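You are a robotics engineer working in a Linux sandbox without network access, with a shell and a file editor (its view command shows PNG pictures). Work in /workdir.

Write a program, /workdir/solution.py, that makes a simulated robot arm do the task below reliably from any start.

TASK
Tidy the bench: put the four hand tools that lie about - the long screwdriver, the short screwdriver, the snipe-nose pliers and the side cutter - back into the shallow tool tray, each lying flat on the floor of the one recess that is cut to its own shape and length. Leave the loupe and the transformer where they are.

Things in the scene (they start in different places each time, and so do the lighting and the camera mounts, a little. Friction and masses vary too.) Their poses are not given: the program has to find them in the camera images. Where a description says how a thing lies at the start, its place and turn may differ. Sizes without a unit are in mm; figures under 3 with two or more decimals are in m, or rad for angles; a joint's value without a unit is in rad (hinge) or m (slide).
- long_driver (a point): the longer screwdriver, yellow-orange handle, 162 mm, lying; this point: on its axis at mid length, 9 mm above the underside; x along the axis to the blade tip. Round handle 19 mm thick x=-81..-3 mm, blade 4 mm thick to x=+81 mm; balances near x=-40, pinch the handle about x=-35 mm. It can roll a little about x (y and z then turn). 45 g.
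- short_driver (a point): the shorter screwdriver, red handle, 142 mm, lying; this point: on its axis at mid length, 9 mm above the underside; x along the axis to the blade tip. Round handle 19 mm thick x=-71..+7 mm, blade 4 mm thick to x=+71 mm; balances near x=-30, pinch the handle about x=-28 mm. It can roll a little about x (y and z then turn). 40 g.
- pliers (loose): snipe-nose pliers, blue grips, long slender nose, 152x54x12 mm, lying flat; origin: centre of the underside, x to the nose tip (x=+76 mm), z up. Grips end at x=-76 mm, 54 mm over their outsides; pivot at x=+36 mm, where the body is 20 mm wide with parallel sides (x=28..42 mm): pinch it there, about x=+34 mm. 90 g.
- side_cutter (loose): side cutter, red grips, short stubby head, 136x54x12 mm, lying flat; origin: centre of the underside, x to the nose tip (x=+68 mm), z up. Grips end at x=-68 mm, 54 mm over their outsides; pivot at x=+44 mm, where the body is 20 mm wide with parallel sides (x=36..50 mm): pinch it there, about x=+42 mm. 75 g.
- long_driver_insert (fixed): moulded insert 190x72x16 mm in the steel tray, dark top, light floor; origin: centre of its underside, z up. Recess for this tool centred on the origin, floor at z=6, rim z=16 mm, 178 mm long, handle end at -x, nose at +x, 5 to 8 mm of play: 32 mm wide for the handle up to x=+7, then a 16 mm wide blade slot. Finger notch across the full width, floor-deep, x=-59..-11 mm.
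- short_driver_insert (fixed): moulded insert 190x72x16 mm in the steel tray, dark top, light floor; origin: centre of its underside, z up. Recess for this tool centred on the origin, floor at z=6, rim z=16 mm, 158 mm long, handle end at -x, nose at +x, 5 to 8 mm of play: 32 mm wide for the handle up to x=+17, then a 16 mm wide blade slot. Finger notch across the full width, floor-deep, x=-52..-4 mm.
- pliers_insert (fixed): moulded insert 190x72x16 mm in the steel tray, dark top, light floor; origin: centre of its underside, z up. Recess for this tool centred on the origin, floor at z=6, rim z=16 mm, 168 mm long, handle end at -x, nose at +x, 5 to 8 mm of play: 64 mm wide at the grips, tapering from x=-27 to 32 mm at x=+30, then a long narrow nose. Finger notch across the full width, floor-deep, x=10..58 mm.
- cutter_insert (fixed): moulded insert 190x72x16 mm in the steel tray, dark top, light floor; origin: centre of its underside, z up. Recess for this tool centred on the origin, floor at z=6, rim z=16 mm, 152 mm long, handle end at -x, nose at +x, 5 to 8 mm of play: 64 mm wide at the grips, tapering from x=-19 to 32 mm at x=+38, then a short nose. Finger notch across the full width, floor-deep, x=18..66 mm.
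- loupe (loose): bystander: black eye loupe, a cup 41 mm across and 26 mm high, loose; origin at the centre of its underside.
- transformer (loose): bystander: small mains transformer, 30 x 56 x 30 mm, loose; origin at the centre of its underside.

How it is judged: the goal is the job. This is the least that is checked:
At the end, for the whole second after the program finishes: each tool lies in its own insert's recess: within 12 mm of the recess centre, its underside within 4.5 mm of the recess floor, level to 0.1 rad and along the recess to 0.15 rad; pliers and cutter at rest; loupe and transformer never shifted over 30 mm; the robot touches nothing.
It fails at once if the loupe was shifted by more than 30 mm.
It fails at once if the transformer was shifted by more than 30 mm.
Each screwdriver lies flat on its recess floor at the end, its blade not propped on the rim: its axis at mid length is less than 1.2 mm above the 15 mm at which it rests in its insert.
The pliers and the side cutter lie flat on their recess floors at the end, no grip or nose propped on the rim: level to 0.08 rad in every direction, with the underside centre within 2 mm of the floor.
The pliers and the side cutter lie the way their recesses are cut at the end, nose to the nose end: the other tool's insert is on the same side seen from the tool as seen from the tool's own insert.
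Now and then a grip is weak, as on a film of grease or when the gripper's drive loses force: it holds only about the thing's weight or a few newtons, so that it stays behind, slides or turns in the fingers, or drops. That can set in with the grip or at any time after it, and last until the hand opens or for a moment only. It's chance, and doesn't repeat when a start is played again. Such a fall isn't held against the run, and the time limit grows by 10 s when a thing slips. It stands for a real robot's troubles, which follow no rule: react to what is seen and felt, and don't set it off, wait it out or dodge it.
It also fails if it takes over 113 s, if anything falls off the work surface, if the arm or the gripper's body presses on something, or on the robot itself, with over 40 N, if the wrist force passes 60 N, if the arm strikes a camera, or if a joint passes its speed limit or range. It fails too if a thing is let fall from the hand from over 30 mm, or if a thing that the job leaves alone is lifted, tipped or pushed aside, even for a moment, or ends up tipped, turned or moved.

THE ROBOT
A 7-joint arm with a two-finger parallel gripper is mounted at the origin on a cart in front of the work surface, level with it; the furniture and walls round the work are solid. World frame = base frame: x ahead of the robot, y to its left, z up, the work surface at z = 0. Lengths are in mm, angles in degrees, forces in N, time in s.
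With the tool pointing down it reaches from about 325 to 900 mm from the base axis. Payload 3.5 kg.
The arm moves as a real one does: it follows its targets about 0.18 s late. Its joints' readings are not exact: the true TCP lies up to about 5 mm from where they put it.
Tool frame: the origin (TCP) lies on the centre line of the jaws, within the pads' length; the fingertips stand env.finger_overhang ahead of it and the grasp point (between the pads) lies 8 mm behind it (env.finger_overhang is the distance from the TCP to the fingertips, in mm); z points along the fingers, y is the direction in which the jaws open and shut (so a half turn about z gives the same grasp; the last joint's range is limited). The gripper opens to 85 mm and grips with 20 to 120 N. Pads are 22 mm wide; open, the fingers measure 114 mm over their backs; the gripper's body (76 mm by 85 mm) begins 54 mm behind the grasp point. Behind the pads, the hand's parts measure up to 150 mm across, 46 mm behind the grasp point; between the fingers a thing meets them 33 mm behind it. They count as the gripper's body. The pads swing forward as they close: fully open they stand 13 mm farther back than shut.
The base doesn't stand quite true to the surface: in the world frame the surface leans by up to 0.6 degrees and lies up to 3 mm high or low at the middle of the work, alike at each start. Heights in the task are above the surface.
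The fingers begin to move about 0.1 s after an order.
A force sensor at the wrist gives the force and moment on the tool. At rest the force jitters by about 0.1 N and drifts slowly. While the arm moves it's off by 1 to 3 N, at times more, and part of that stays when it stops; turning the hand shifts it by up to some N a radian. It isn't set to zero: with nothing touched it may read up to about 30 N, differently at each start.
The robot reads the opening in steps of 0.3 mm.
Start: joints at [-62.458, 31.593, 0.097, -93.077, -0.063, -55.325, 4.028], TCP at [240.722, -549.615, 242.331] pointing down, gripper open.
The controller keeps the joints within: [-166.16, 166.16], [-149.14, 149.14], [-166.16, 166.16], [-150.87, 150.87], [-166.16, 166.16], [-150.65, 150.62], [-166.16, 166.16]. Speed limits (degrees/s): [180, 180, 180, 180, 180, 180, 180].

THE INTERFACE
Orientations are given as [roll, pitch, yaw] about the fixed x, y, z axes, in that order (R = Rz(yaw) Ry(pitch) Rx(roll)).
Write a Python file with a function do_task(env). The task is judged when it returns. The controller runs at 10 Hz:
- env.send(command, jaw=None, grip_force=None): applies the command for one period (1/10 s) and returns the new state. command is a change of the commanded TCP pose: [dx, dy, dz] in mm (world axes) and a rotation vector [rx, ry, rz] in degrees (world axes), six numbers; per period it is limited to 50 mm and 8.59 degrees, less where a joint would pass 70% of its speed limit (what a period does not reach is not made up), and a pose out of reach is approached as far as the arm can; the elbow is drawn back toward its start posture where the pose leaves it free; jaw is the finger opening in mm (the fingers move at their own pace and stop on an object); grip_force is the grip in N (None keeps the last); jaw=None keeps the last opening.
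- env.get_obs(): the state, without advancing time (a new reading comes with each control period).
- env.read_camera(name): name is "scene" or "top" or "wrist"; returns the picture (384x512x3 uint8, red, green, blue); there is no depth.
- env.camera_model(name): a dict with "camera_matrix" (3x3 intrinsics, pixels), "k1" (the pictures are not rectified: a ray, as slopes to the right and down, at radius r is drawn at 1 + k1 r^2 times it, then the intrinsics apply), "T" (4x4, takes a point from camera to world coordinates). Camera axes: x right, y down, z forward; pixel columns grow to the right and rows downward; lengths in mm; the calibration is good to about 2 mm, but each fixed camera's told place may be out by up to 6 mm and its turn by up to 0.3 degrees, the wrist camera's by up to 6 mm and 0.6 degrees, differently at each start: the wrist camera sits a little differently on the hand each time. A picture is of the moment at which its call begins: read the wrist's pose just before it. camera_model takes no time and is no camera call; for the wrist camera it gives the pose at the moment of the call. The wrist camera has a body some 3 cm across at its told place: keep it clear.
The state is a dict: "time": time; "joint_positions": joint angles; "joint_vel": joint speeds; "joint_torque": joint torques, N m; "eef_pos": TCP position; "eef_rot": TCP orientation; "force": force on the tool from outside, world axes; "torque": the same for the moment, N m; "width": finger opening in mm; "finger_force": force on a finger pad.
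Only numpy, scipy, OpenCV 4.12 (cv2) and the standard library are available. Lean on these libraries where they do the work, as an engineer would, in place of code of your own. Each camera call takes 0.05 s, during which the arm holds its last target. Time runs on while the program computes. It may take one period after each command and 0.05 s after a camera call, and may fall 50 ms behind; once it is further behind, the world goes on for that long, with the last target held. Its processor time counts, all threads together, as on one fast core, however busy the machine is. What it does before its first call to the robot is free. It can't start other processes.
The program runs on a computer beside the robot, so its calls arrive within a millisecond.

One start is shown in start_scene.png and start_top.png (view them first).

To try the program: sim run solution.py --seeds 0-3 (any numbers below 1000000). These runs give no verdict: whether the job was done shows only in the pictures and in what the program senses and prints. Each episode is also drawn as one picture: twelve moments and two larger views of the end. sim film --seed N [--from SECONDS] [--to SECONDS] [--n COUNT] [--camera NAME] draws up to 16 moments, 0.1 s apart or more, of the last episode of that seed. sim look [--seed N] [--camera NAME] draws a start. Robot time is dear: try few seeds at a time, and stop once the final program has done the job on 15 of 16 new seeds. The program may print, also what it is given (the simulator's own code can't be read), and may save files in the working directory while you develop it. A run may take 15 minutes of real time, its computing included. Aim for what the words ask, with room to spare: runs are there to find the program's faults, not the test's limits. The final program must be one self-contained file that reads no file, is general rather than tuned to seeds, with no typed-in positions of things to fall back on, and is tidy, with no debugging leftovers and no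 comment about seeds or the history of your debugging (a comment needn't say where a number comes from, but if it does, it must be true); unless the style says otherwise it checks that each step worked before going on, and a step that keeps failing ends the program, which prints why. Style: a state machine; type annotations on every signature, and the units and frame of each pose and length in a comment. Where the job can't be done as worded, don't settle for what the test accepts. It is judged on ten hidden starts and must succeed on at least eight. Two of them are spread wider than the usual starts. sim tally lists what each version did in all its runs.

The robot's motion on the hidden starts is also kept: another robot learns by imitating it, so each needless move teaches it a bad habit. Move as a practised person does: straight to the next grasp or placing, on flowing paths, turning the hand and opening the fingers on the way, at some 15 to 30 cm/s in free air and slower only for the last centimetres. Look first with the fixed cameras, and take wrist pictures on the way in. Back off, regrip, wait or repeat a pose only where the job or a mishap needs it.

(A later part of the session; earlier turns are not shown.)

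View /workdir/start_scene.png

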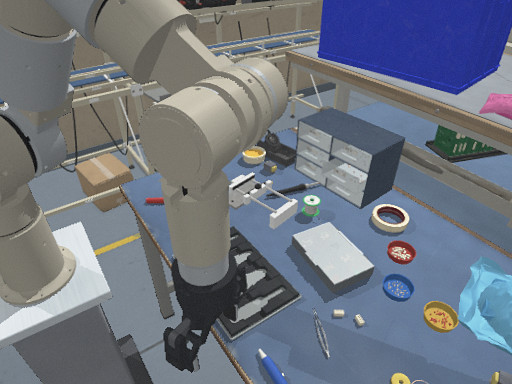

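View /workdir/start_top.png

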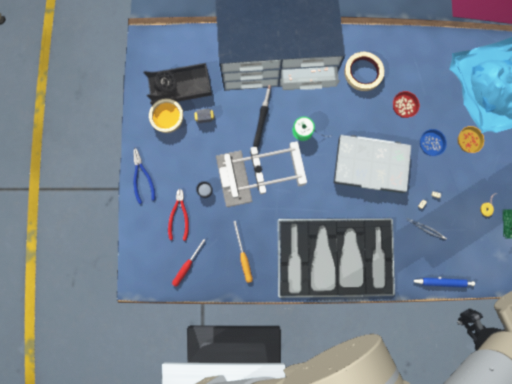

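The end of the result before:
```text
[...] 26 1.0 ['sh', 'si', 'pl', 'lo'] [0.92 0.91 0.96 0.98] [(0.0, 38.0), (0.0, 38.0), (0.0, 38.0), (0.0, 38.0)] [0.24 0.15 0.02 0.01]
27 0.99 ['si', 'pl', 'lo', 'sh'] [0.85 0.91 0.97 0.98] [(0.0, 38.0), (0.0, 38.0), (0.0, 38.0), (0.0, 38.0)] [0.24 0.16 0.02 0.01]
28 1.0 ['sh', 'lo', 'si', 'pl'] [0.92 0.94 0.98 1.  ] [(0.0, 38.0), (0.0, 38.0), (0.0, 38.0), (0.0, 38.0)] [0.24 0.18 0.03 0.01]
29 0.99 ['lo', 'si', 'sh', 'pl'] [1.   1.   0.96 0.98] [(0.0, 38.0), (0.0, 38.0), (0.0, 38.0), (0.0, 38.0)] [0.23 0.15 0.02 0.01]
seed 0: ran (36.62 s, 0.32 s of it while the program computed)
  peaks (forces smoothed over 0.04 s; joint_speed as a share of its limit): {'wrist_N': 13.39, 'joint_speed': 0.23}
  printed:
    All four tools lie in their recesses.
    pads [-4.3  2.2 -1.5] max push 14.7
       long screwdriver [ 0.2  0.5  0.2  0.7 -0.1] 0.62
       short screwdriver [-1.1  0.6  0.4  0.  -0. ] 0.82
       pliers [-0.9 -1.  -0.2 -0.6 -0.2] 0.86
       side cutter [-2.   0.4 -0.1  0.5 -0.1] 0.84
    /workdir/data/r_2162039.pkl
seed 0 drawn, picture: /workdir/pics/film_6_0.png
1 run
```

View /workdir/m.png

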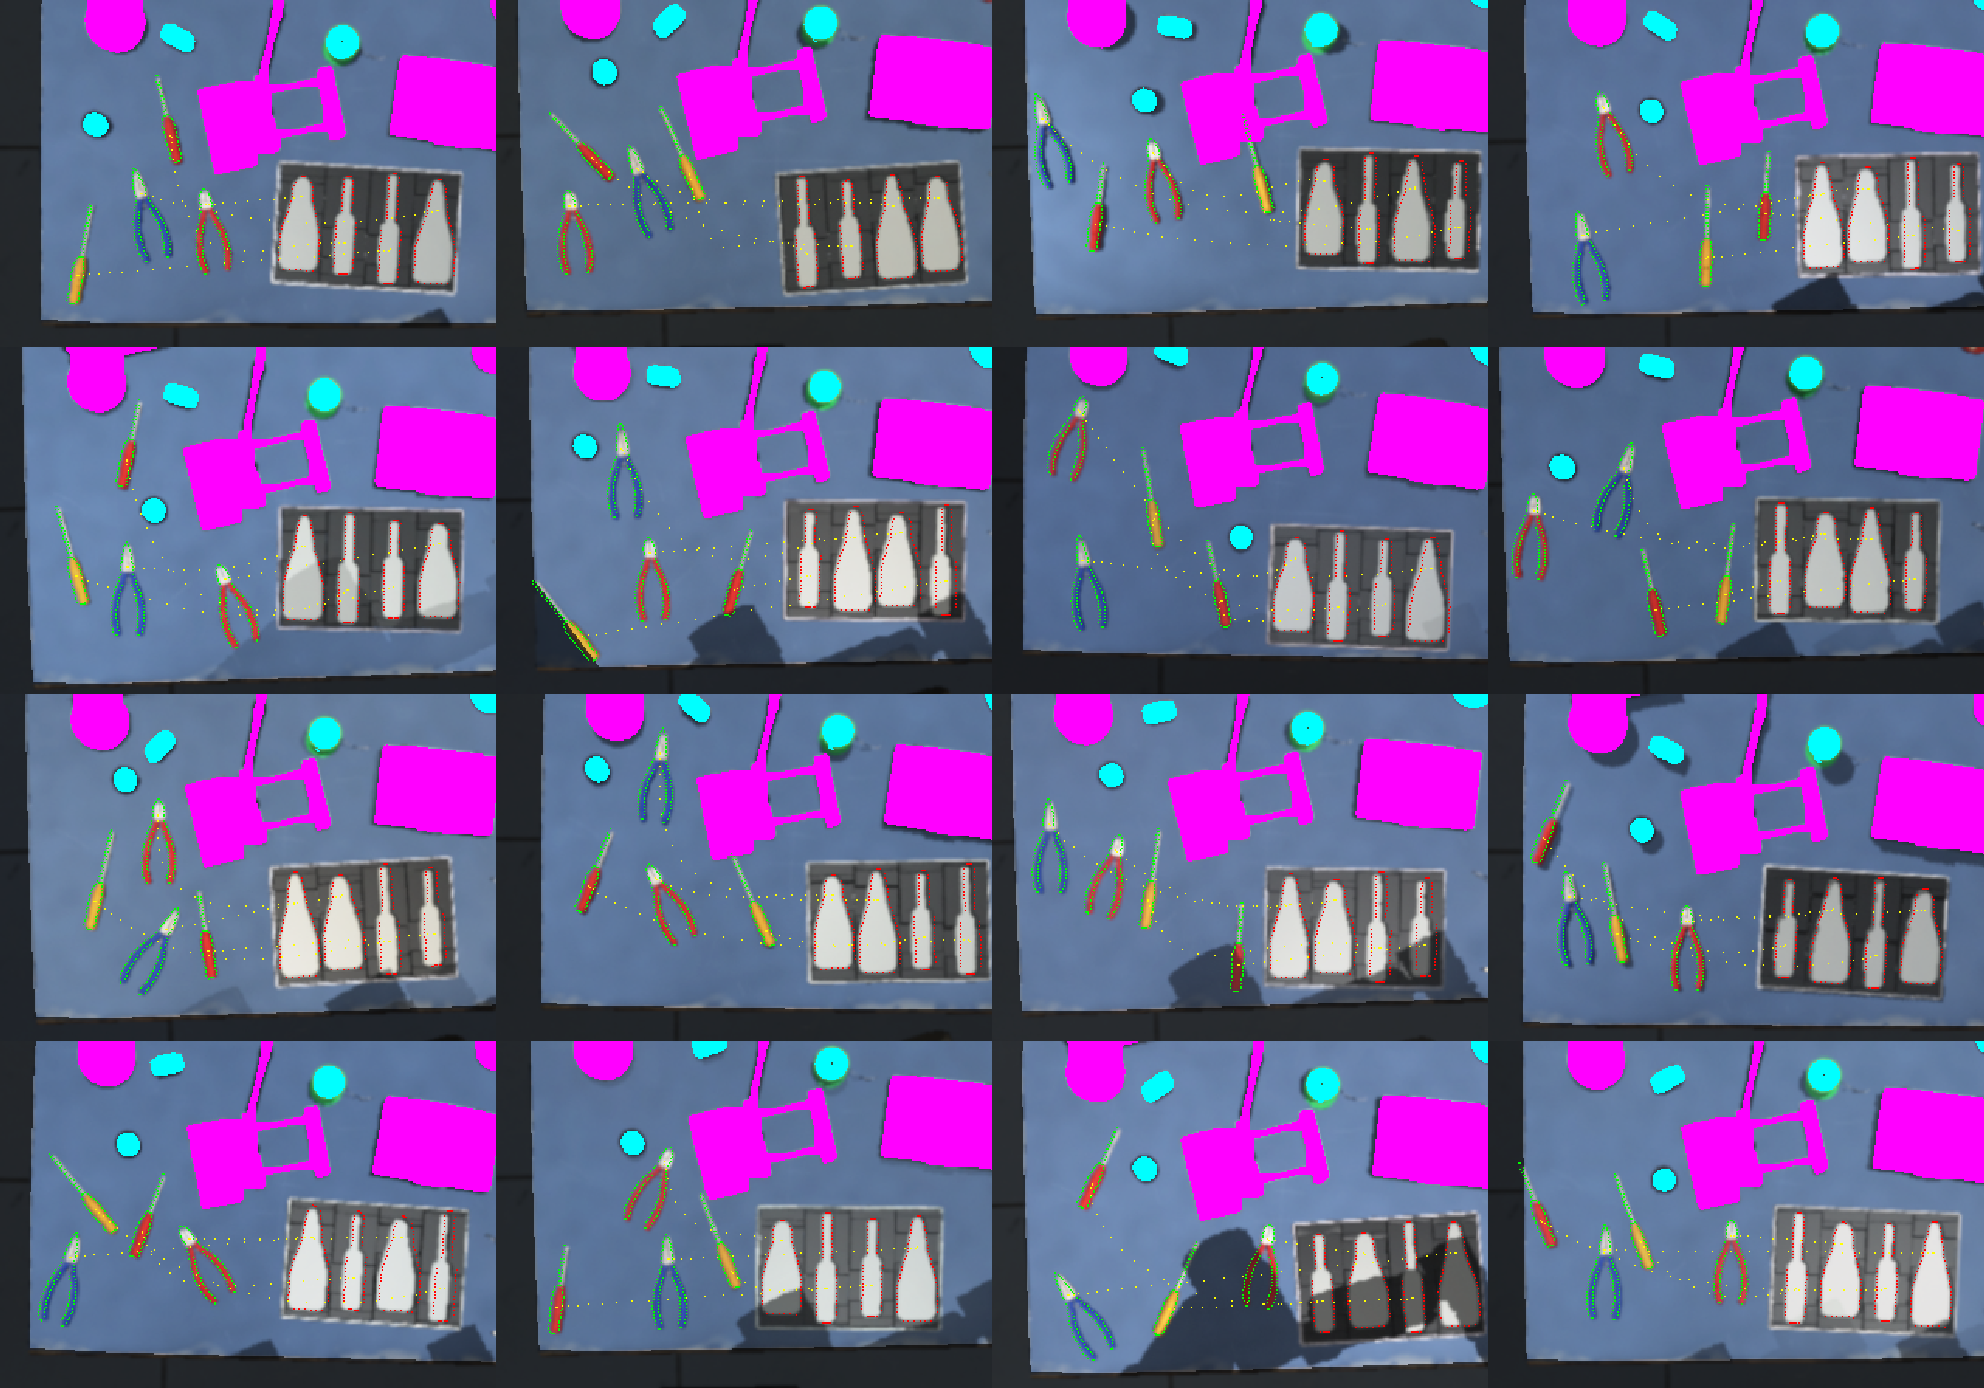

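```bash
cd /workdir; python3 dev/show.py data/r_2162039.pkl sf | grep -v "tray " ; python3 dev/show.py data/r_2162039.pkl t 0 17;  python3 dev/show.py data/r_2162039.pkl pm 8 17
```

View /workdir/m.png

View /workdir/pics/film_6_0.png

```text
[(0.0, 'survey', ''), (0.0, 'choose', ''), (0.0, 'approach', 'sid'), (3.1, 'descend', 'sid'), (4.9, 'grip', 'sid'), (5.3, 'carry', 'sid'), (6.6, 'lower', 'sid'), (7.7, 'release', 'sid'), (8.4, 'choose', 'sid'), (8.4, 'approach', 'sho'), (9.4, 'descend', 'sho'), (11.2, 'grip', 'sho'), (11.6, 'carry', 'sho'), (14.2, 'lower', 'sho'), (15.4, 'release', 'sho'), (16.1, 'choose', 'sho'), (16.1, 'approach', 'pli'), (17.5, 'descend', 'pli'), (19.3, 'grip', 'pli'), (19.7, 'carry', 'pli'), (22.7, 'lower', 'pli'), (23.8, 'release', 'pli'), (24.5, 'choose', 'pli'), (24.5, 'approach', 'lon'), (27.3, 'descend', 'lon'), (29.0, 'grip', 'lon'), (29.4, 'carry', 'lon'), (32.6, 'lower', 'lon'), (33.7, 'release', 'lon'), (34.4, 'choose', 'lon'), (34.4, 'inspect', 'lon')]
0.00 survey long  find_from_top [395.9 216.5  -1.  -10.8  -0. ] 0.95 1.00 z=237
0.00 survey short find_from_top [621.8  65.2  -1.   13.3  -0. ] 1.00 1.00 z=237
0.00 survey plier find_from_top [529.3 114.6   2.   14.3  -0. ] 0.98 1.00 z=237
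0.00 survey side  find_from_top [511.1   8.5   2.    9.   -0. ] 1.00 1.00 z=237
0.29 survey pads calibrate [-4.3  2.2 -1.5 -0.  -0. ] 0.98 1.00 z=237
0.64 approach pads calibrate [-4.3  2.1 -1.6 -0.  -0. ] 0.98 1.00 z=238
0.99 approach pads calibrate [-4.3  2.2 -1.5 -0.  -0. ] 0.98 1.00 z=234
2.39 approach side  find_from_wrist [508.9  11.8   2.2  10.   -0. ] 0.98 1.00 z=170
2.74 approach side  sight_tool [508.6  11.4   2.4   9.8  -0.1] 0.93 1.00 z=152
3.09 approach side  sight_tool [508.2  11.7   2.2   9.8  -0.1] 1.00 1.00 z=135
3.34 descend side  sight_tool [508.1  11.8   2.3   9.8  -0. ] 1.00 0.82 z=125
3.59 descend side  sight_tool [508.2  12.    2.3   9.6  -0.2] 0.99 0.80 z=116
3.84 descend side  sight_tool [508.2  12.    2.4   9.4  -0.2] 0.98 0.64 z=97
4.09 descend side  sight_tool [508.5  12.1   2.5   9.3  -0.2] 0.98 0.60 z=71
4.34 descend side  sight_tool [508.8  12.1   2.5   9.2  -0.2] 0.96 0.57 z=45
5.29 grip side  grip [-0.1 -0.4 14.6 -0.1  0. ] 0.83 0.25 z=17
5.44 carry side  watch_load [ 0.1 -0.5 14.6 -0.  -0.7] 0.86 0.24 z=17
5.69 carry side  watch_load [ 0.2 -0.5 14.6  0.  -0.2] 0.83 0.25 z=22
5.94 carry side  watch_load [ 0.3 -0.5 14.6  0.1 -0.4] 0.78 0.25 z=38
6.19 carry side  watch_load [ 0.2 -0.5 14.6  0.1 -0.4] 0.78 0.25 z=51
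6.44 carry side  watch_load [ 0.2 -0.5 14.6  0.1  0. ] 0.78 0.25 z=53
6.69 lower side  watch_load [ 0.5 -0.5 14.6  0.1  0.1] 0.74 0.25 z=53
6.94 lower side  watch_load [ 0.6 -0.6 14.7 -0.1  0. ] 0.70 0.25 z=52
7.19 lower side  watch_load [ 0.2 -0.6 14.6 -0.2  0.3] 0.61 0.25 z=45
8.44 release side  is_seated [ 520.1 -143.1   10.    -3.    -0.5] 0.70 0.50 z=45
9.04 approach short find_from_wrist [617.4  69.9   0.9  14.   -0.1] 0.95 0.91 z=108
9.39 approach short sight_tool [617.6  68.5   2.8  13.7  -0.2] 1.00 0.95 z=112
9.64 descend short sight_tool [617.3  68.5   2.9  13.7  -0.2] 1.00 1.00 z=112
9.89 descend short sight_tool [616.9  68.5   2.8  13.6  -0.2] 1.00 1.00 z=110
10.14 descend short sight_tool [616.7  68.5   2.8  13.6  -0.2] 1.00 0.95 z=96
10.39 descend short sight_tool [616.7  68.5   2.9  13.5  -0.2] 1.00 1.00 z=71
10.64 descend short sight_tool [616.8  68.4   2.8  13.5  -0.2] 1.00 1.00 z=46
11.59 grip short grip [ 0.1 -0.2 14.6 -0.3  0.1] 1.00 0.60 z=17
11.74 carry short watch_load [ 0.2 -0.2 14.7 -0.1 -0.6] 0.97 0.60 z=17
11.99 carry short watch_load [ 0.3 -0.2 14.8  0.  -1.4] 0.97 0.60 z=22
12.24 carry short watch_load [ 0.3 -0.2 14.8  0.  -1.5] 0.95 0.60 z=39
12.49 carry short watch_load [ 0.2 -0.2 14.8  0.  -1.5] 0.95 0.60 z=51
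12.74 carry short watch_load [ 0.3 -0.2 14.8  0.1 -1.7] 0.95 0.60 z=53
12.99 carry short watch_load [ 0.3 -0.2 14.8  0.1 -1.9] 0.95 0.60 z=53
13.24 carry short watch_load [ 0.3 -0.2 14.8  0.1 -1.8] 0.95 0.60 z=53
13.49 carry short watch_load [ 0.4 -0.2 14.8  0.1 -1.6] 0.95 0.60 z=54
13.74 carry short watch_load [ 0.5 -0.2 14.8  0.1 -1.4] 0.95 0.60 z=54
13.99 carry short watch_load [ 0.2 -0.2 14.5 -0.4  0.8] 0.62 0.60 z=54
14.24 carry short watch_load [ 0.2 -0.1 14.4 -0.5  1.5] 0.77 0.60 z=54
14.49 lower short watch_load [ 0.2 -0.2 14.4 -0.5  1.4] 0.90 0.60 z=53
14.74 lower short watch_load [ 1.  -0.2 14.5 -0.4  0.7] 0.49 0.60 z=49
16.09 release short is_seated [ 446.3 -212.1    9.9   -3.4   -0.1] 0.67 0.88 z=44
17.14 approach plier find_from_wrist [525.3 117.7   2.   14.7   0. ] 1.00 1.00 z=112
17.49 approach plier sight_tool [524.8 117.7   1.7  14.7  -0. ] 0.97 1.00 z=112
17.64 descend plier sight_tool [524.4 117.8   1.3  14.8  -0. ] 1.00 1.00 z=112
17.89 descend plier sight_tool [524.7 117.8   1.4  14.8   0. ] 0.97 0.79 z=112
18.14 descend plier sight_tool [524.9 117.8   1.6  14.6  -0. ] 0.95 0.80 z=105
18.39 descend plier sight_tool [525.  117.8   1.8  14.4  -0. ] 0.97 0.65 z=84
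18.64 descend plier sight_tool [525.3 117.8   1.9  14.3  -0.1] 0.95 0.60 z=57
19.69 grip plier grip [ 0.1 -0.4 14.5 -0.3  0. ] 0.81 0.31 z=16
19.94 carry plier watch_load [ 0.3 -0.4 14.4 -0.2  0.1] 0.81 0.31 z=17
20.19 carry plier watch_load [ 0.3 -0.4 14.4 -0.3  0.6] 0.87 0.31 z=29
20.44 carry plier watch_load [ 0.4 -0.5 14.3 -0.3  0.5] 0.87 0.31 z=46
20.69 carry plier watch_load [ 0.4 -0.5 14.2 -0.3  0.5] 0.87 0.31 z=52
20.94 carry plier watch_load [ 0.6 -0.6 14.2 -0.3  0.3] 0.87 0.31 z=52
21.19 carry plier watch_load [ 0.6 -0.6 14.1 -0.3  0.7] 0.87 0.31 z=53
21.44 carry plier watch_load [ 0.6 -0.6 14.1 -0.4  0.8] 0.87 0.31 z=53
21.69 carry plier watch_load [ 1.  -0.7 14.1 -0.3 -0.2] 0.77 0.31 z=53
21.94 carry plier watch_load [ 0.4 -0.5 13.9 -0.2  0.2] 0.65 0.31 z=53
22.19 carry plier watch_load [ 0.4 -0.5 13.9 -0.1 -0. ] 0.61 0.31 z=53
22.44 carry plier watch_load [ 0.6 -0.7 14.  -0.5  0. ] 0.74 0.31 z=53
22.69 carry plier watch_load [ 0.7 -0.7 14.  -0.4  0.8] 0.87 0.31 z=52
22.94 lower plier watch_load [ 0.8 -0.7 14.  -0.5  0.8] 0.74 0.31 z=52
23.19 lower plier watch_load [ 0.7 -0.7 13.9 -0.5  0.7] 0.45 0.31 z=49
24.54 release plier is_seated [ 497.8 -365.8   11.1   -6.4    0. ] 0.59 0.54 z=44
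26.64 approach long  find_from_wrist [391.3 219.8   1.   -9.5   0.2] 0.96 1.00 z=113
26.99 approach long  sight_tool [391.4 218.3   1.9  -9.9  -0.1] 0.96 1.00 z=113
27.34 approach long  sight_tool [391.1 218.2   1.8 -10.1  -0.3] 0.99 1.00 z=113
27.49 descend long  sight_tool [390.9 218.3   1.6 -10.1  -0.3] 1.00 0.96 z=113
27.74 descend long  sight_tool [390.6 218.3   1.5 -10.2  -0.3] 1.00 0.81 z=111
27.99 descend long  sight_tool [390.6 218.4   1.2 -10.2  -0.3] 1.00 0.92 z=96
28.24 descend long  sight_tool [390.5 218.3   0.9 -10.2  -0.2] 1.00 1.00 z=71
28.49 descend long  sight_tool [390.5 218.2   0.7 -10.3  -0.2] 1.00 1.00 z=44
29.44 grip long  grip [-0.3 -0.2 14.5 -0.3  0.2] 0.98 0.63 z=15
29.59 carry long  watch_load [-0.3 -0.2 14.5 -0.3  0.3] 0.98 0.63 z=15
29.84 carry long  watch_load [-0.3 -0.2 14.5 -0.3  0.3] 0.98 0.63 z=20
30.09 carry long  watch_load [-0.4 -0.3 14.5 -0.3  0.6] 0.98 0.63 z=38
30.34 carry long  watch_load [-0.4 -0.3 14.5 -0.3  0.6] 0.98 0.63 z=51
30.59 carry long  watch_load [-0.4 -0.3 14.5 -0.3  0.6] 0.98 0.63 z=52
30.84 carry long  watch_load [-0.3 -0.3 14.6 -0.3  0.5] 0.96 0.63 z=52
31.09 carry long  watch_load [-0.3 -0.2 14.5 -0.3  0.5] 0.96 0.63 z=53
31.34 carry long  watch_load [-0.3 -0.2 14.5 -0.3  0.6] 0.96 0.63 z=53
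31.59 carry long  watch_load [-0.3 -0.2 14.5 -0.3  0.6] 0.96 0.63 z=52
31.84 carry long  watch_load [-0.3 -0.2 14.5 -0.3  0.6] 0.87 0.63 z=53
32.09 carry long  watch_load [-0.3 -0.2 14.5 -0.3  0.7] 0.57 0.63 z=53
32.34 carry long  watch_load [-0.1 -0.3 14.5 -0.4  0.8] 0.63 0.63 z=53
32.59 carry long  watch_load [-0.3 -0.3 14.5 -0.4  0.7] 0.96 0.63 z=52
32.84 lower long  watch_load [-0.3 -0.3 14.5 -0.4  0.7] 0.76 0.63 z=52
33.09 lower long  watch_load [-0.4  0.  14.6  0.6  0.9] 0.61 0.63 z=49
34.44 release long  is_seated [ 436.5 -284.9   10.    -2.6   -0.1] 0.56 0.86 z=44
35.19 inspect long  is_seated [ 436.4 -284.2    9.6   -2.6   -0.1] 0.62 1.00 z=165
35.19 inspect short is_seated [ 446.3 -211.5   10.1   -3.2   -0. ] 0.82 1.00 z=165
35.19 inspect plier is_seated [ 499.9 -362.4    9.1   -3.9   -0.2] 0.86 1.00 z=165
35.19 inspect side  is_seated [ 519.4 -142.8    9.8   -2.8   -0.1] 0.84 1.00 z=165
0.44 approach [ 0.9  1.8 -0.4  0.2] [ 241.5 -548.4  236.8] F0.1 w85.5 ff0
0.54 approach [ 2.6  5.3 -1.2  0.7] [ 241.6 -548.   237.3] F-0.9 w85.5 ff0
0.64 approach [ 4.1  8.5 -2.   1.1] [ 243.2 -544.9  238.4] F0.5 w85.5 ff0
0.79 approach [ 5.6 11.5 -2.7  1.6] [ 247.1 -536.3  238.6] F-0.3 w85.5 ff0
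0.89 approach [ 6.9 14.2 -3.3  1.9] [ 250.2 -529.   237.2] F-1.0 w85.5 ff0
0.99 approach [ 8.1 16.7 -3.9  2.3] [ 256.6 -516.8  234.5] F-0.4 w85.5 ff0
1.14 approach [ 9.2 18.9 -4.4  2.6] [ 267.  -496.7  230.5] F0.6 w85.5 ff0
1.24 approach [10.1 20.9 -4.9  2.8] [ 272.9 -484.   227.2] F0.1 w73.2 ff0
1.34 approach [11.  22.7 -5.3  3.1] [ 282.2 -465.4  222.7] F-1.8 w58.9 ff0
1.49 approach [11.7 24.1 -5.6  3.3] [ 296.3 -437.1  216.8] F0.9 w36.0 ff0
1.59 approach [12.3 25.4 -5.9  3.4] [ 304.5 -419.9  212.5] F1.3 w34.0 ff0
1.69 approach [12.8 26.4 -6.2  3.6] [ 316.  -396.9  207.1] F-0.8 w34.0 ff0
1.84 approach [13.1 27.1 -6.3  3.7] [ 332.5 -363.1  199.8] F0.1 w34.0 ff0
1.94 approach [13.4 27.6 -6.4  3.7] [ 342.3 -343.2  194.9] F-0.2 w34.0 ff0
2.04 approach [13.5 27.9 -6.5  3.8] [ 354.8 -317.8  189. ] F-0.1 w34.0 ff0
2.19 approach [13.5 27.9 -6.5  3.8] [ 372.3 -281.5  180.8] F0.1 w34.0 ff0
2.29 approach [13.4 27.6 -6.4  3.7] [ 382.8 -260.6  176.3] F1.2 w34.0 ff0
2.39 approach [13.1 27.1 -6.3  3.7] [ 395.5 -235.   170.4] F-0.9 w34.0 ff0
2.54 approach [12.4 26.9 -6.2  3.7] [ 412.7 -199.   162.1] F0.5 w34.0 ff0
2.64 approach [11.5 26.5 -5.9  3.8] [ 422.4 -178.4  157.3] F-0.2 w34.0 ff0
2.74 approach [10.9 25.3 -5.6  3.6] [ 433.8 -153.7  151.7] F-2.2 w34.0 ff0
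2.89 approach [10.6 23.1 -5.3  3.2] [ 448.  -119.4  143.8] F1.3 w34.0 ff0
2.99 approach [10.  20.8 -4.9  2.8] [ 455.5 -101.2  139.5] F0.6 w34.0 ff0
3.09 approach [ 9.1 18.8 -4.4  2.5] [465.4 -80.7 134.9] F0.8 w34.0 ff0
3.24 descend [ 8.  16.7 -3.9  2.2] [477.7 -54.  128.4] F0.3 w34.0 ff0
3.34 descend [ 6.7 14.3 -3.3  1.9] [483.8 -41.  125.1] F-0.7 w34.0 ff0
3.49 descend [ 5.4 11.6 -5.6  1.5] [493.2 -21.1 119.8] F-0.5 w34.0 ff0
3.59 descend [ 4.   8.6 -9.7  1.1] [497.5 -11.2 115.9] F0.4 w34.0 ff0
3.74 descend [  2.6   5.4 -12.4   0.7] [503.1   1.5 105.6] F-0.1 w34.0 ff0
3.84 descend [  0.9   1.9 -13.6   0.2] [505.8   6.1  97.5] F1.1 w34.0 ff0
3.99 descend [  0.    0.1 -13.9  -0.1] [507.   10.4  80.9] F0.4 w34.0 ff0
4.09 descend [  0.    0.  -13.2  -0.1] [508.3  11.3  71.1] F0.5 w34.0 ff0
4.24 descend [  0.1   0.  -11.8  -0.1] [507.4  11.7  54.1] F0.1 w34.0 ff0
4.34 descend [ 0.1  0.  -9.4 -0.1] [508.5  11.9  45.4] F-0.8 w34.0 ff0
4.49 descend [ 0.1  0.  -5.2 -0. ] [507.8  12.1  32.3] F-1.0 w34.0 ff0
4.59 descend [ 0.2 -0.  -2.5 -0. ] [508.3  12.1  27.5] F-0.6 w34.0 ff0
4.69 descend [ 0.1 -0.  -2.3 -0. ] [508.6  12.1  23.9] F0.4 w34.0 ff0
4.79 descend [ 0.1 -0.  -1.7 -0. ] [508.9  12.1  21.1] F-0.2 w34.0 ff0
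4.89 descend [ 0.   0.  -0.7  0. ] [508.9  12.1  18.9] F0.0 w34.0 ff0
4.99 grip [0. 0. 0. 0.] [508.9  12.1  17.5] F0.1 w34.0 ff0
5.09 grip [0. 0. 0. 0.] [508.9  12.1  16.9] F-0.1 w20.6 ff0
5.19 grip [0. 0. 0. 0.] [509.2  12.   17.1] F7.2 w15.4 ff59
5.29 grip [0. 0. 0. 0.] [509.2  12.   17.1] F7.6 w15.4 ff59
5.44 carry [0.  0.  2.7 0. ] [509.2  12.   17.1] F5.2 w15.4 ff59
5.59 carry [-0.1 -0.   6.7  0. ] [508.5  12.2  17.9] F-0.7 w15.4 ff58
5.69 carry [-0.1 -0.1  8.7  0. ] [508.   12.1  21.7] F-0.3 w15.4 ff58
5.84 carry [ 0.3 -4.4  8.7 -0.3] [509.3  11.9  32.2] F-0.7 w15.4 ff58
5.94 carry [  0.9 -11.8   6.7  -0.9] [508.9  10.4  38.4] F-0.3 w15.4 ff58
6.09 carry [  1.3 -17.4   2.7  -1.4] [510.3  -1.2  47.8] F-0.1 w15.4 ff58
6.19 carry [  1.6 -21.1   0.   -1.7] [511.  -11.8  50.7] F0.3 w15.4 ff58
6.34 carry [  1.8 -23.    0.   -1.8] [512.4 -37.2  52.5] F0.3 w15.4 ff58
6.44 carry [  1.8 -23.    0.   -1.9] [514.  -52.2  52.7] F-1.4 w15.4 ff58
6.59 carry [  1.7 -21.1   0.   -1.7] [515.6 -81.7  52.6] F-1.1 w15.4 ff58
6.69 lower [  1.4 -17.4   0.   -1.4] [517.2 -96.5  52.5] F0.8 w15.4 ff58
6.84 lower [  0.9 -11.8  -1.6  -1. ] [ 518.6 -121.3   52.5] F0.7 w15.4 ff58
6.94 lower [ 0.3 -4.3 -3.8 -0.3] [ 519.9 -130.5   51.6] F0.5 w15.4 ff58
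7.09 lower [-0.1 -0.  -5.1 -0. ] [ 519.9 -140.4   48. ] F0.2 w15.4 ff58
7.19 lower [-0.1 -0.1 -5.5 -0.1] [ 520.2 -141.8   44.8] F0.5 w15.4 ff58
7.34 lower [ 0.  -0.1 -3.9 -0.1] [ 519.9 -142.3   38.2] F-0.6 w15.4 ff58
7.44 lower [ 0.1 -0.  -2.6 -0. ] [ 520.2 -142.9   35.1] F-0.7 w15.4 ff58
7.54 lower [ 0.1  0.  -2.4 -0. ] [ 520.3 -143.4   32.2] F-0.3 w15.4 ff58
7.64 lower [ 0.1  0.  -1.7 -0. ] [ 520.4 -143.8   29.6] F-0.3 w15.4 ff58
7.74 lower [ 0.   0.  -0.7  0. ] [ 520.5 -143.8   27.5] F-0.1 w15.4 ff58
7.84 release [0. 0. 0. 0.] [ 520.5 -143.6   26.2] F0.4 w15.4 ff59
7.94 release [0. 0. 0. 0.] [ 520.7 -143.6   25.8] F1.0 w28.0 ff0
8.04 release [0. 0. 0. 0.] [ 520.8 -143.6   25.7] F0.7 w28.9 ff0
8.14 release [0.  0.  3.7 0. ] [ 520.9 -143.5   25.7] F0.7 w28.9 ff0
8.24 release [0.  0.  9.8 0. ] [ 520.3 -143.3   26.8] F0.2 w28.9 ff0
8.34 release [ 0.   0.  13.9  0. ] [ 519.8 -143.3   33. ] F0.9 w28.9 ff0
8.44 release [ 0.   0.  15.9  0. ] [ 520.4 -143.5   44.5] F-0.3 w28.9 ff0
8.59 approach [ 1.5  3.  15.9  0.2] [ 522.  -143.8   64.8] F-0.2 w28.9 ff0
8.69 approach [ 4.1  8.5 13.9  0.7] [ 521.4 -141.9   75.7] F-0.3 w34.0 ff0
8.84 approach [ 6.3 13.1  9.8  1. ] [ 526.5 -133.8   94. ] F0.2 w34.0 ff0
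8.94 approach [ 8.1 16.7  3.7  1.3] [ 529.2 -126.2  102. ] F-0.1 w34.0 ff0
9.04 approach [ 9.4 19.5  0.   1.6] [ 536.1 -113.1  108.3] F1.8 w34.0 ff0
9.19 approach [ 9.6 22.   0.   1.8] [547.8 -88.1 111.3] F-0.2 w34.0 ff0
9.29 approach [ 9.3 23.8  0.   2. ] [554.  -74.  111.7] F-1.2 w34.0 ff0
9.39 approach [ 9.3 23.8  0.   2. ] [562.9 -52.5 111.6] F1.4 w34.0 ff0
9.54 descend [ 9.6 21.8  0.   1.8] [575.1 -20.8 111.4] F-1.9 w34.0 ff0
9.64 descend [ 9.5 19.   0.   1.5] [581.9  -5.8 111.7] F1.2 w34.0 ff0
9.79 descend [ 8.1 16.3 -2.8  1.2] [594.4  21.3 111.5] F0.2 w34.0 ff0
9.89 descend [ 6.3 12.9 -7.6  1. ] [600.6  32.7 110.3] F0.0 w34.0 ff0
10.04 descend [  4.    8.5 -11.1   0.7] [609.2  52.1 102.9] F-0.5 w34.0 ff0
10.14 descend [  1.3   3.  -13.1   0.2] [612.7  58.6  96.1] F-0.6 w34.0 ff0
10.29 descend [ -0.2   0.  -13.8  -0. ] [615.1  66.2  80.4] F0.1 w34.0 ff0
10.39 descend [ -0.1   0.  -13.1  -0. ] [617.   68.   71.2] F-0.0 w34.0 ff0
10.54 descend [ -0.1   0.  -11.7  -0. ] [616.5  68.6  54.4] F0.3 w34.0 ff0
10.64 descend [-0.   0.  -9.3 -0. ] [617.3  68.3  45.9] F0.5 w34.0 ff0
10.79 descend [ 0.  -0.  -5.2 -0. ] [616.3  68.4  32.6] F-0.2 w34.0 ff0
10.89 descend [ 0.  -0.  -2.6 -0. ] [616.7  68.4  27.9] F0.3 w34.0 ff0
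10.99 descend [ 0.  -0.  -2.4 -0. ] [616.6  68.4  24.2] F-0.5 w34.0 ff0
11.09 descend [ 0.  -0.  -1.7 -0. ] [616.5  68.4  21.4] F-0.1 w34.0 ff0
11.19 descend [ 0.   0.  -0.7  0. ] [616.3  68.4  19.1] F-0.3 w34.0 ff0
11.29 grip [0. 0. 0. 0.] [616.5  68.4  17.7] F-0.2 w34.0 ff0
11.39 grip [0. 0. 0. 0.] [616.7  68.4  17.2] F0.1 w20.6 ff0
11.49 grip [0. 0. 0. 0.] [617.3  68.5  17.4] F6.0 w16.3 ff60
11.59 grip [0. 0. 0. 0.] [617.3  68.4  17.4] F5.5 w16.3 ff59
11.74 carry [0.  0.  2.6 0. ] [617.3  68.4  17.4] F5.5 w16.3 ff59
11.89 carry [-0.   0.   6.6  0. ] [616.   68.4  17.7] F-1.1 w16.3 ff59
11.99 carry [-0.1  0.   8.6  0.1] [615.7  68.4  21.5] F-0.5 w16.3 ff59
12.14 carry [-2.7 -0.3  8.6  0. ] [617.1  68.4  32.3] F-0.1 w16.3 ff59
12.24 carry [-7.7 -1.   6.6 -0.1] [616.   68.4  38.7] F-0.1 w16.3 ff59
12.39 carry [-12.1  -1.6   2.6  -0.3] [608.8  67.4  48.1] F-0.0 w16.3 ff59
12.49 carry [-16.   -2.6   0.   -0.4] [600.6  66.4  50.7] F0.4 w16.3 ff59
12.64 carry [-19.3  -3.7   0.   -0.6] [582.7  63.8  52.5] F0.8 w16.3 ff59
12.74 carry [-21.9  -5.4   0.   -0.7] [569.9  61.5  52.5] F0.9 w16.3 ff59
12.89 carry [-23.8  -7.6   0.   -0.9] [544.2  55.6  53. ] F-0.3 w16.3 ff59
12.99 carry [-24.5 -10.8   0.   -1.1] [527.9  51.   53. ] F-0.0 w16.3 ff59
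13.14 carry [-23.8 -15.    0.   -1.3] [497.6  39.7  53.3] F0.3 w16.3 ff59
13.24 carry [-20.3 -20.5   0.   -1.5] [480.8  30.2  53.3] F-1.2 w16.3 ff59
13.39 carry [-14.1 -25.4   0.   -1.6] [453.1   6.9  53.7] F0.1 w16.3 ff59
13.49 carry [ -7.1 -28.    0.   -1.6] [442.  -10.3  53.9] F-0.5 w16.3 ff59
13.64 carry [ -1.4 -28.1   0.   -1.4] [428.2 -43.7  54. ] F-0.7 w16.3 ff59
13.74 carry [  1.9 -26.7   0.   -1.3] [425.4 -64.6  54.1] F0.9 w16.3 ff59
13.89 carry [  3.8 -24.7   0.   -1.1] [424.7 -98.8  54.4] F-0.4 w16.3 ff59
13.99 carry [  4.5 -22.1   0.   -0.9] [ 426.9 -117.5   54.4] F2.4 w16.3 ff59
14.14 carry [  4.6 -19.3   0.   -0.9] [ 431.4 -146.9   54.3] F-0.9 w16.3 ff59
14.24 carry [  4.2 -16.    0.   -0.8] [ 434.6 -161.9   54.2] F-0.6 w16.3 ff59
14.39 lower [  3.3 -12.    0.   -0.6] [ 439.7 -184.2   54. ] F0.0 w16.3 ff59
14.49 lower [ 2.2 -7.5 -1.7 -0.3] [ 442.3 -193.7   53.3] F0.4 w16.3 ff59
14.64 lower [ 0.8 -2.7 -4.1 -0.1] [ 445.4 -206.2   51.4] F-0.4 w16.3 ff59
14.74 lower [ 0.  -0.1 -5.5 -0. ] [ 446.3 -209.6   48.9] F-0.0 w16.3 ff59
14.89 lower [-0.1 -0.1 -5.7  0. ] [ 446.4 -211.6   42.8] F-0.2 w16.3 ff59
14.99 lower [-0.2 -0.  -4.   0. ] [ 446.9 -212.    38.8] F0.2 w16.3 ff59
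15.09 lower [-0.2 -0.  -2.5  0. ] [ 446.8 -212.2   34.5] F0.3 w16.3 ff59
15.19 lower [-0.1 -0.  -2.3  0. ] [ 446.7 -212.3   31.1] F0.2 w16.3 ff59
15.29 lower [ 0.   0.  -1.7  0. ] [ 446.9 -212.2   28.5] F-0.3 w16.3 ff59
15.39 lower [ 0.   0.  -0.7  0. ] [ 446.8 -212.1   26.4] F-0.0 w16.3 ff59
15.49 release [0. 0. 0. 0.] [ 446.8 -212.3   25.2] F0.0 w16.3 ff59
15.59 release [0. 0. 0. 0.] [ 446.6 -212.9   24.8] F0.5 w28.3 ff0
15.69 release [0. 0. 0. 0.] [ 446.5 -213.1   24.7] F-0.1 w28.9 ff0
15.79 release [0.  0.  3.8 0. ] [ 446.7 -213.    24.7] F-0.2 w28.9 ff0
15.89 release [0.  0.  9.9 0. ] [ 446.1 -212.7   25.9] F-0.7 w28.9 ff0
15.99 release [ 0.  0. 14.  0.] [ 445.7 -212.5   32.3] F0.2 w28.9 ff0
16.09 release [ 0.   0.  16.1  0. ] [ 446.2 -212.7   43.8] F0.2 w28.9 ff0
16.24 approach [ 0.7  2.9 16.1  0.2] [ 447.8 -213.1   64.1] F0.3 w28.9 ff0
16.34 approach [ 2.1  8.3 14.   0.5] [ 446.9 -211.    75.3] F-0.0 w34.0 ff0
16.44 approach [ 3.3 13.   9.9  0.7] [ 448.5 -205.9   88.8] F0.2 w34.0 ff0
16.59 approach [ 4.3 17.1  3.8  0.9] [ 453.2 -192.1  104.7] F0.2 w34.0 ff0
16.69 approach [ 5.2 20.4  0.   1.1] [ 455.8 -181.1  109.1] F0.5 w34.0 ff0
16.79 approach [ 5.8 23.1  0.   1.3] [ 460.2 -163.8  111. ] F-0.1 w34.0 ff0
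16.94 approach [ 6.4 25.1  0.   1.4] [ 467.1 -135.6  111.9] F-0.5 w34.0 ff0
```

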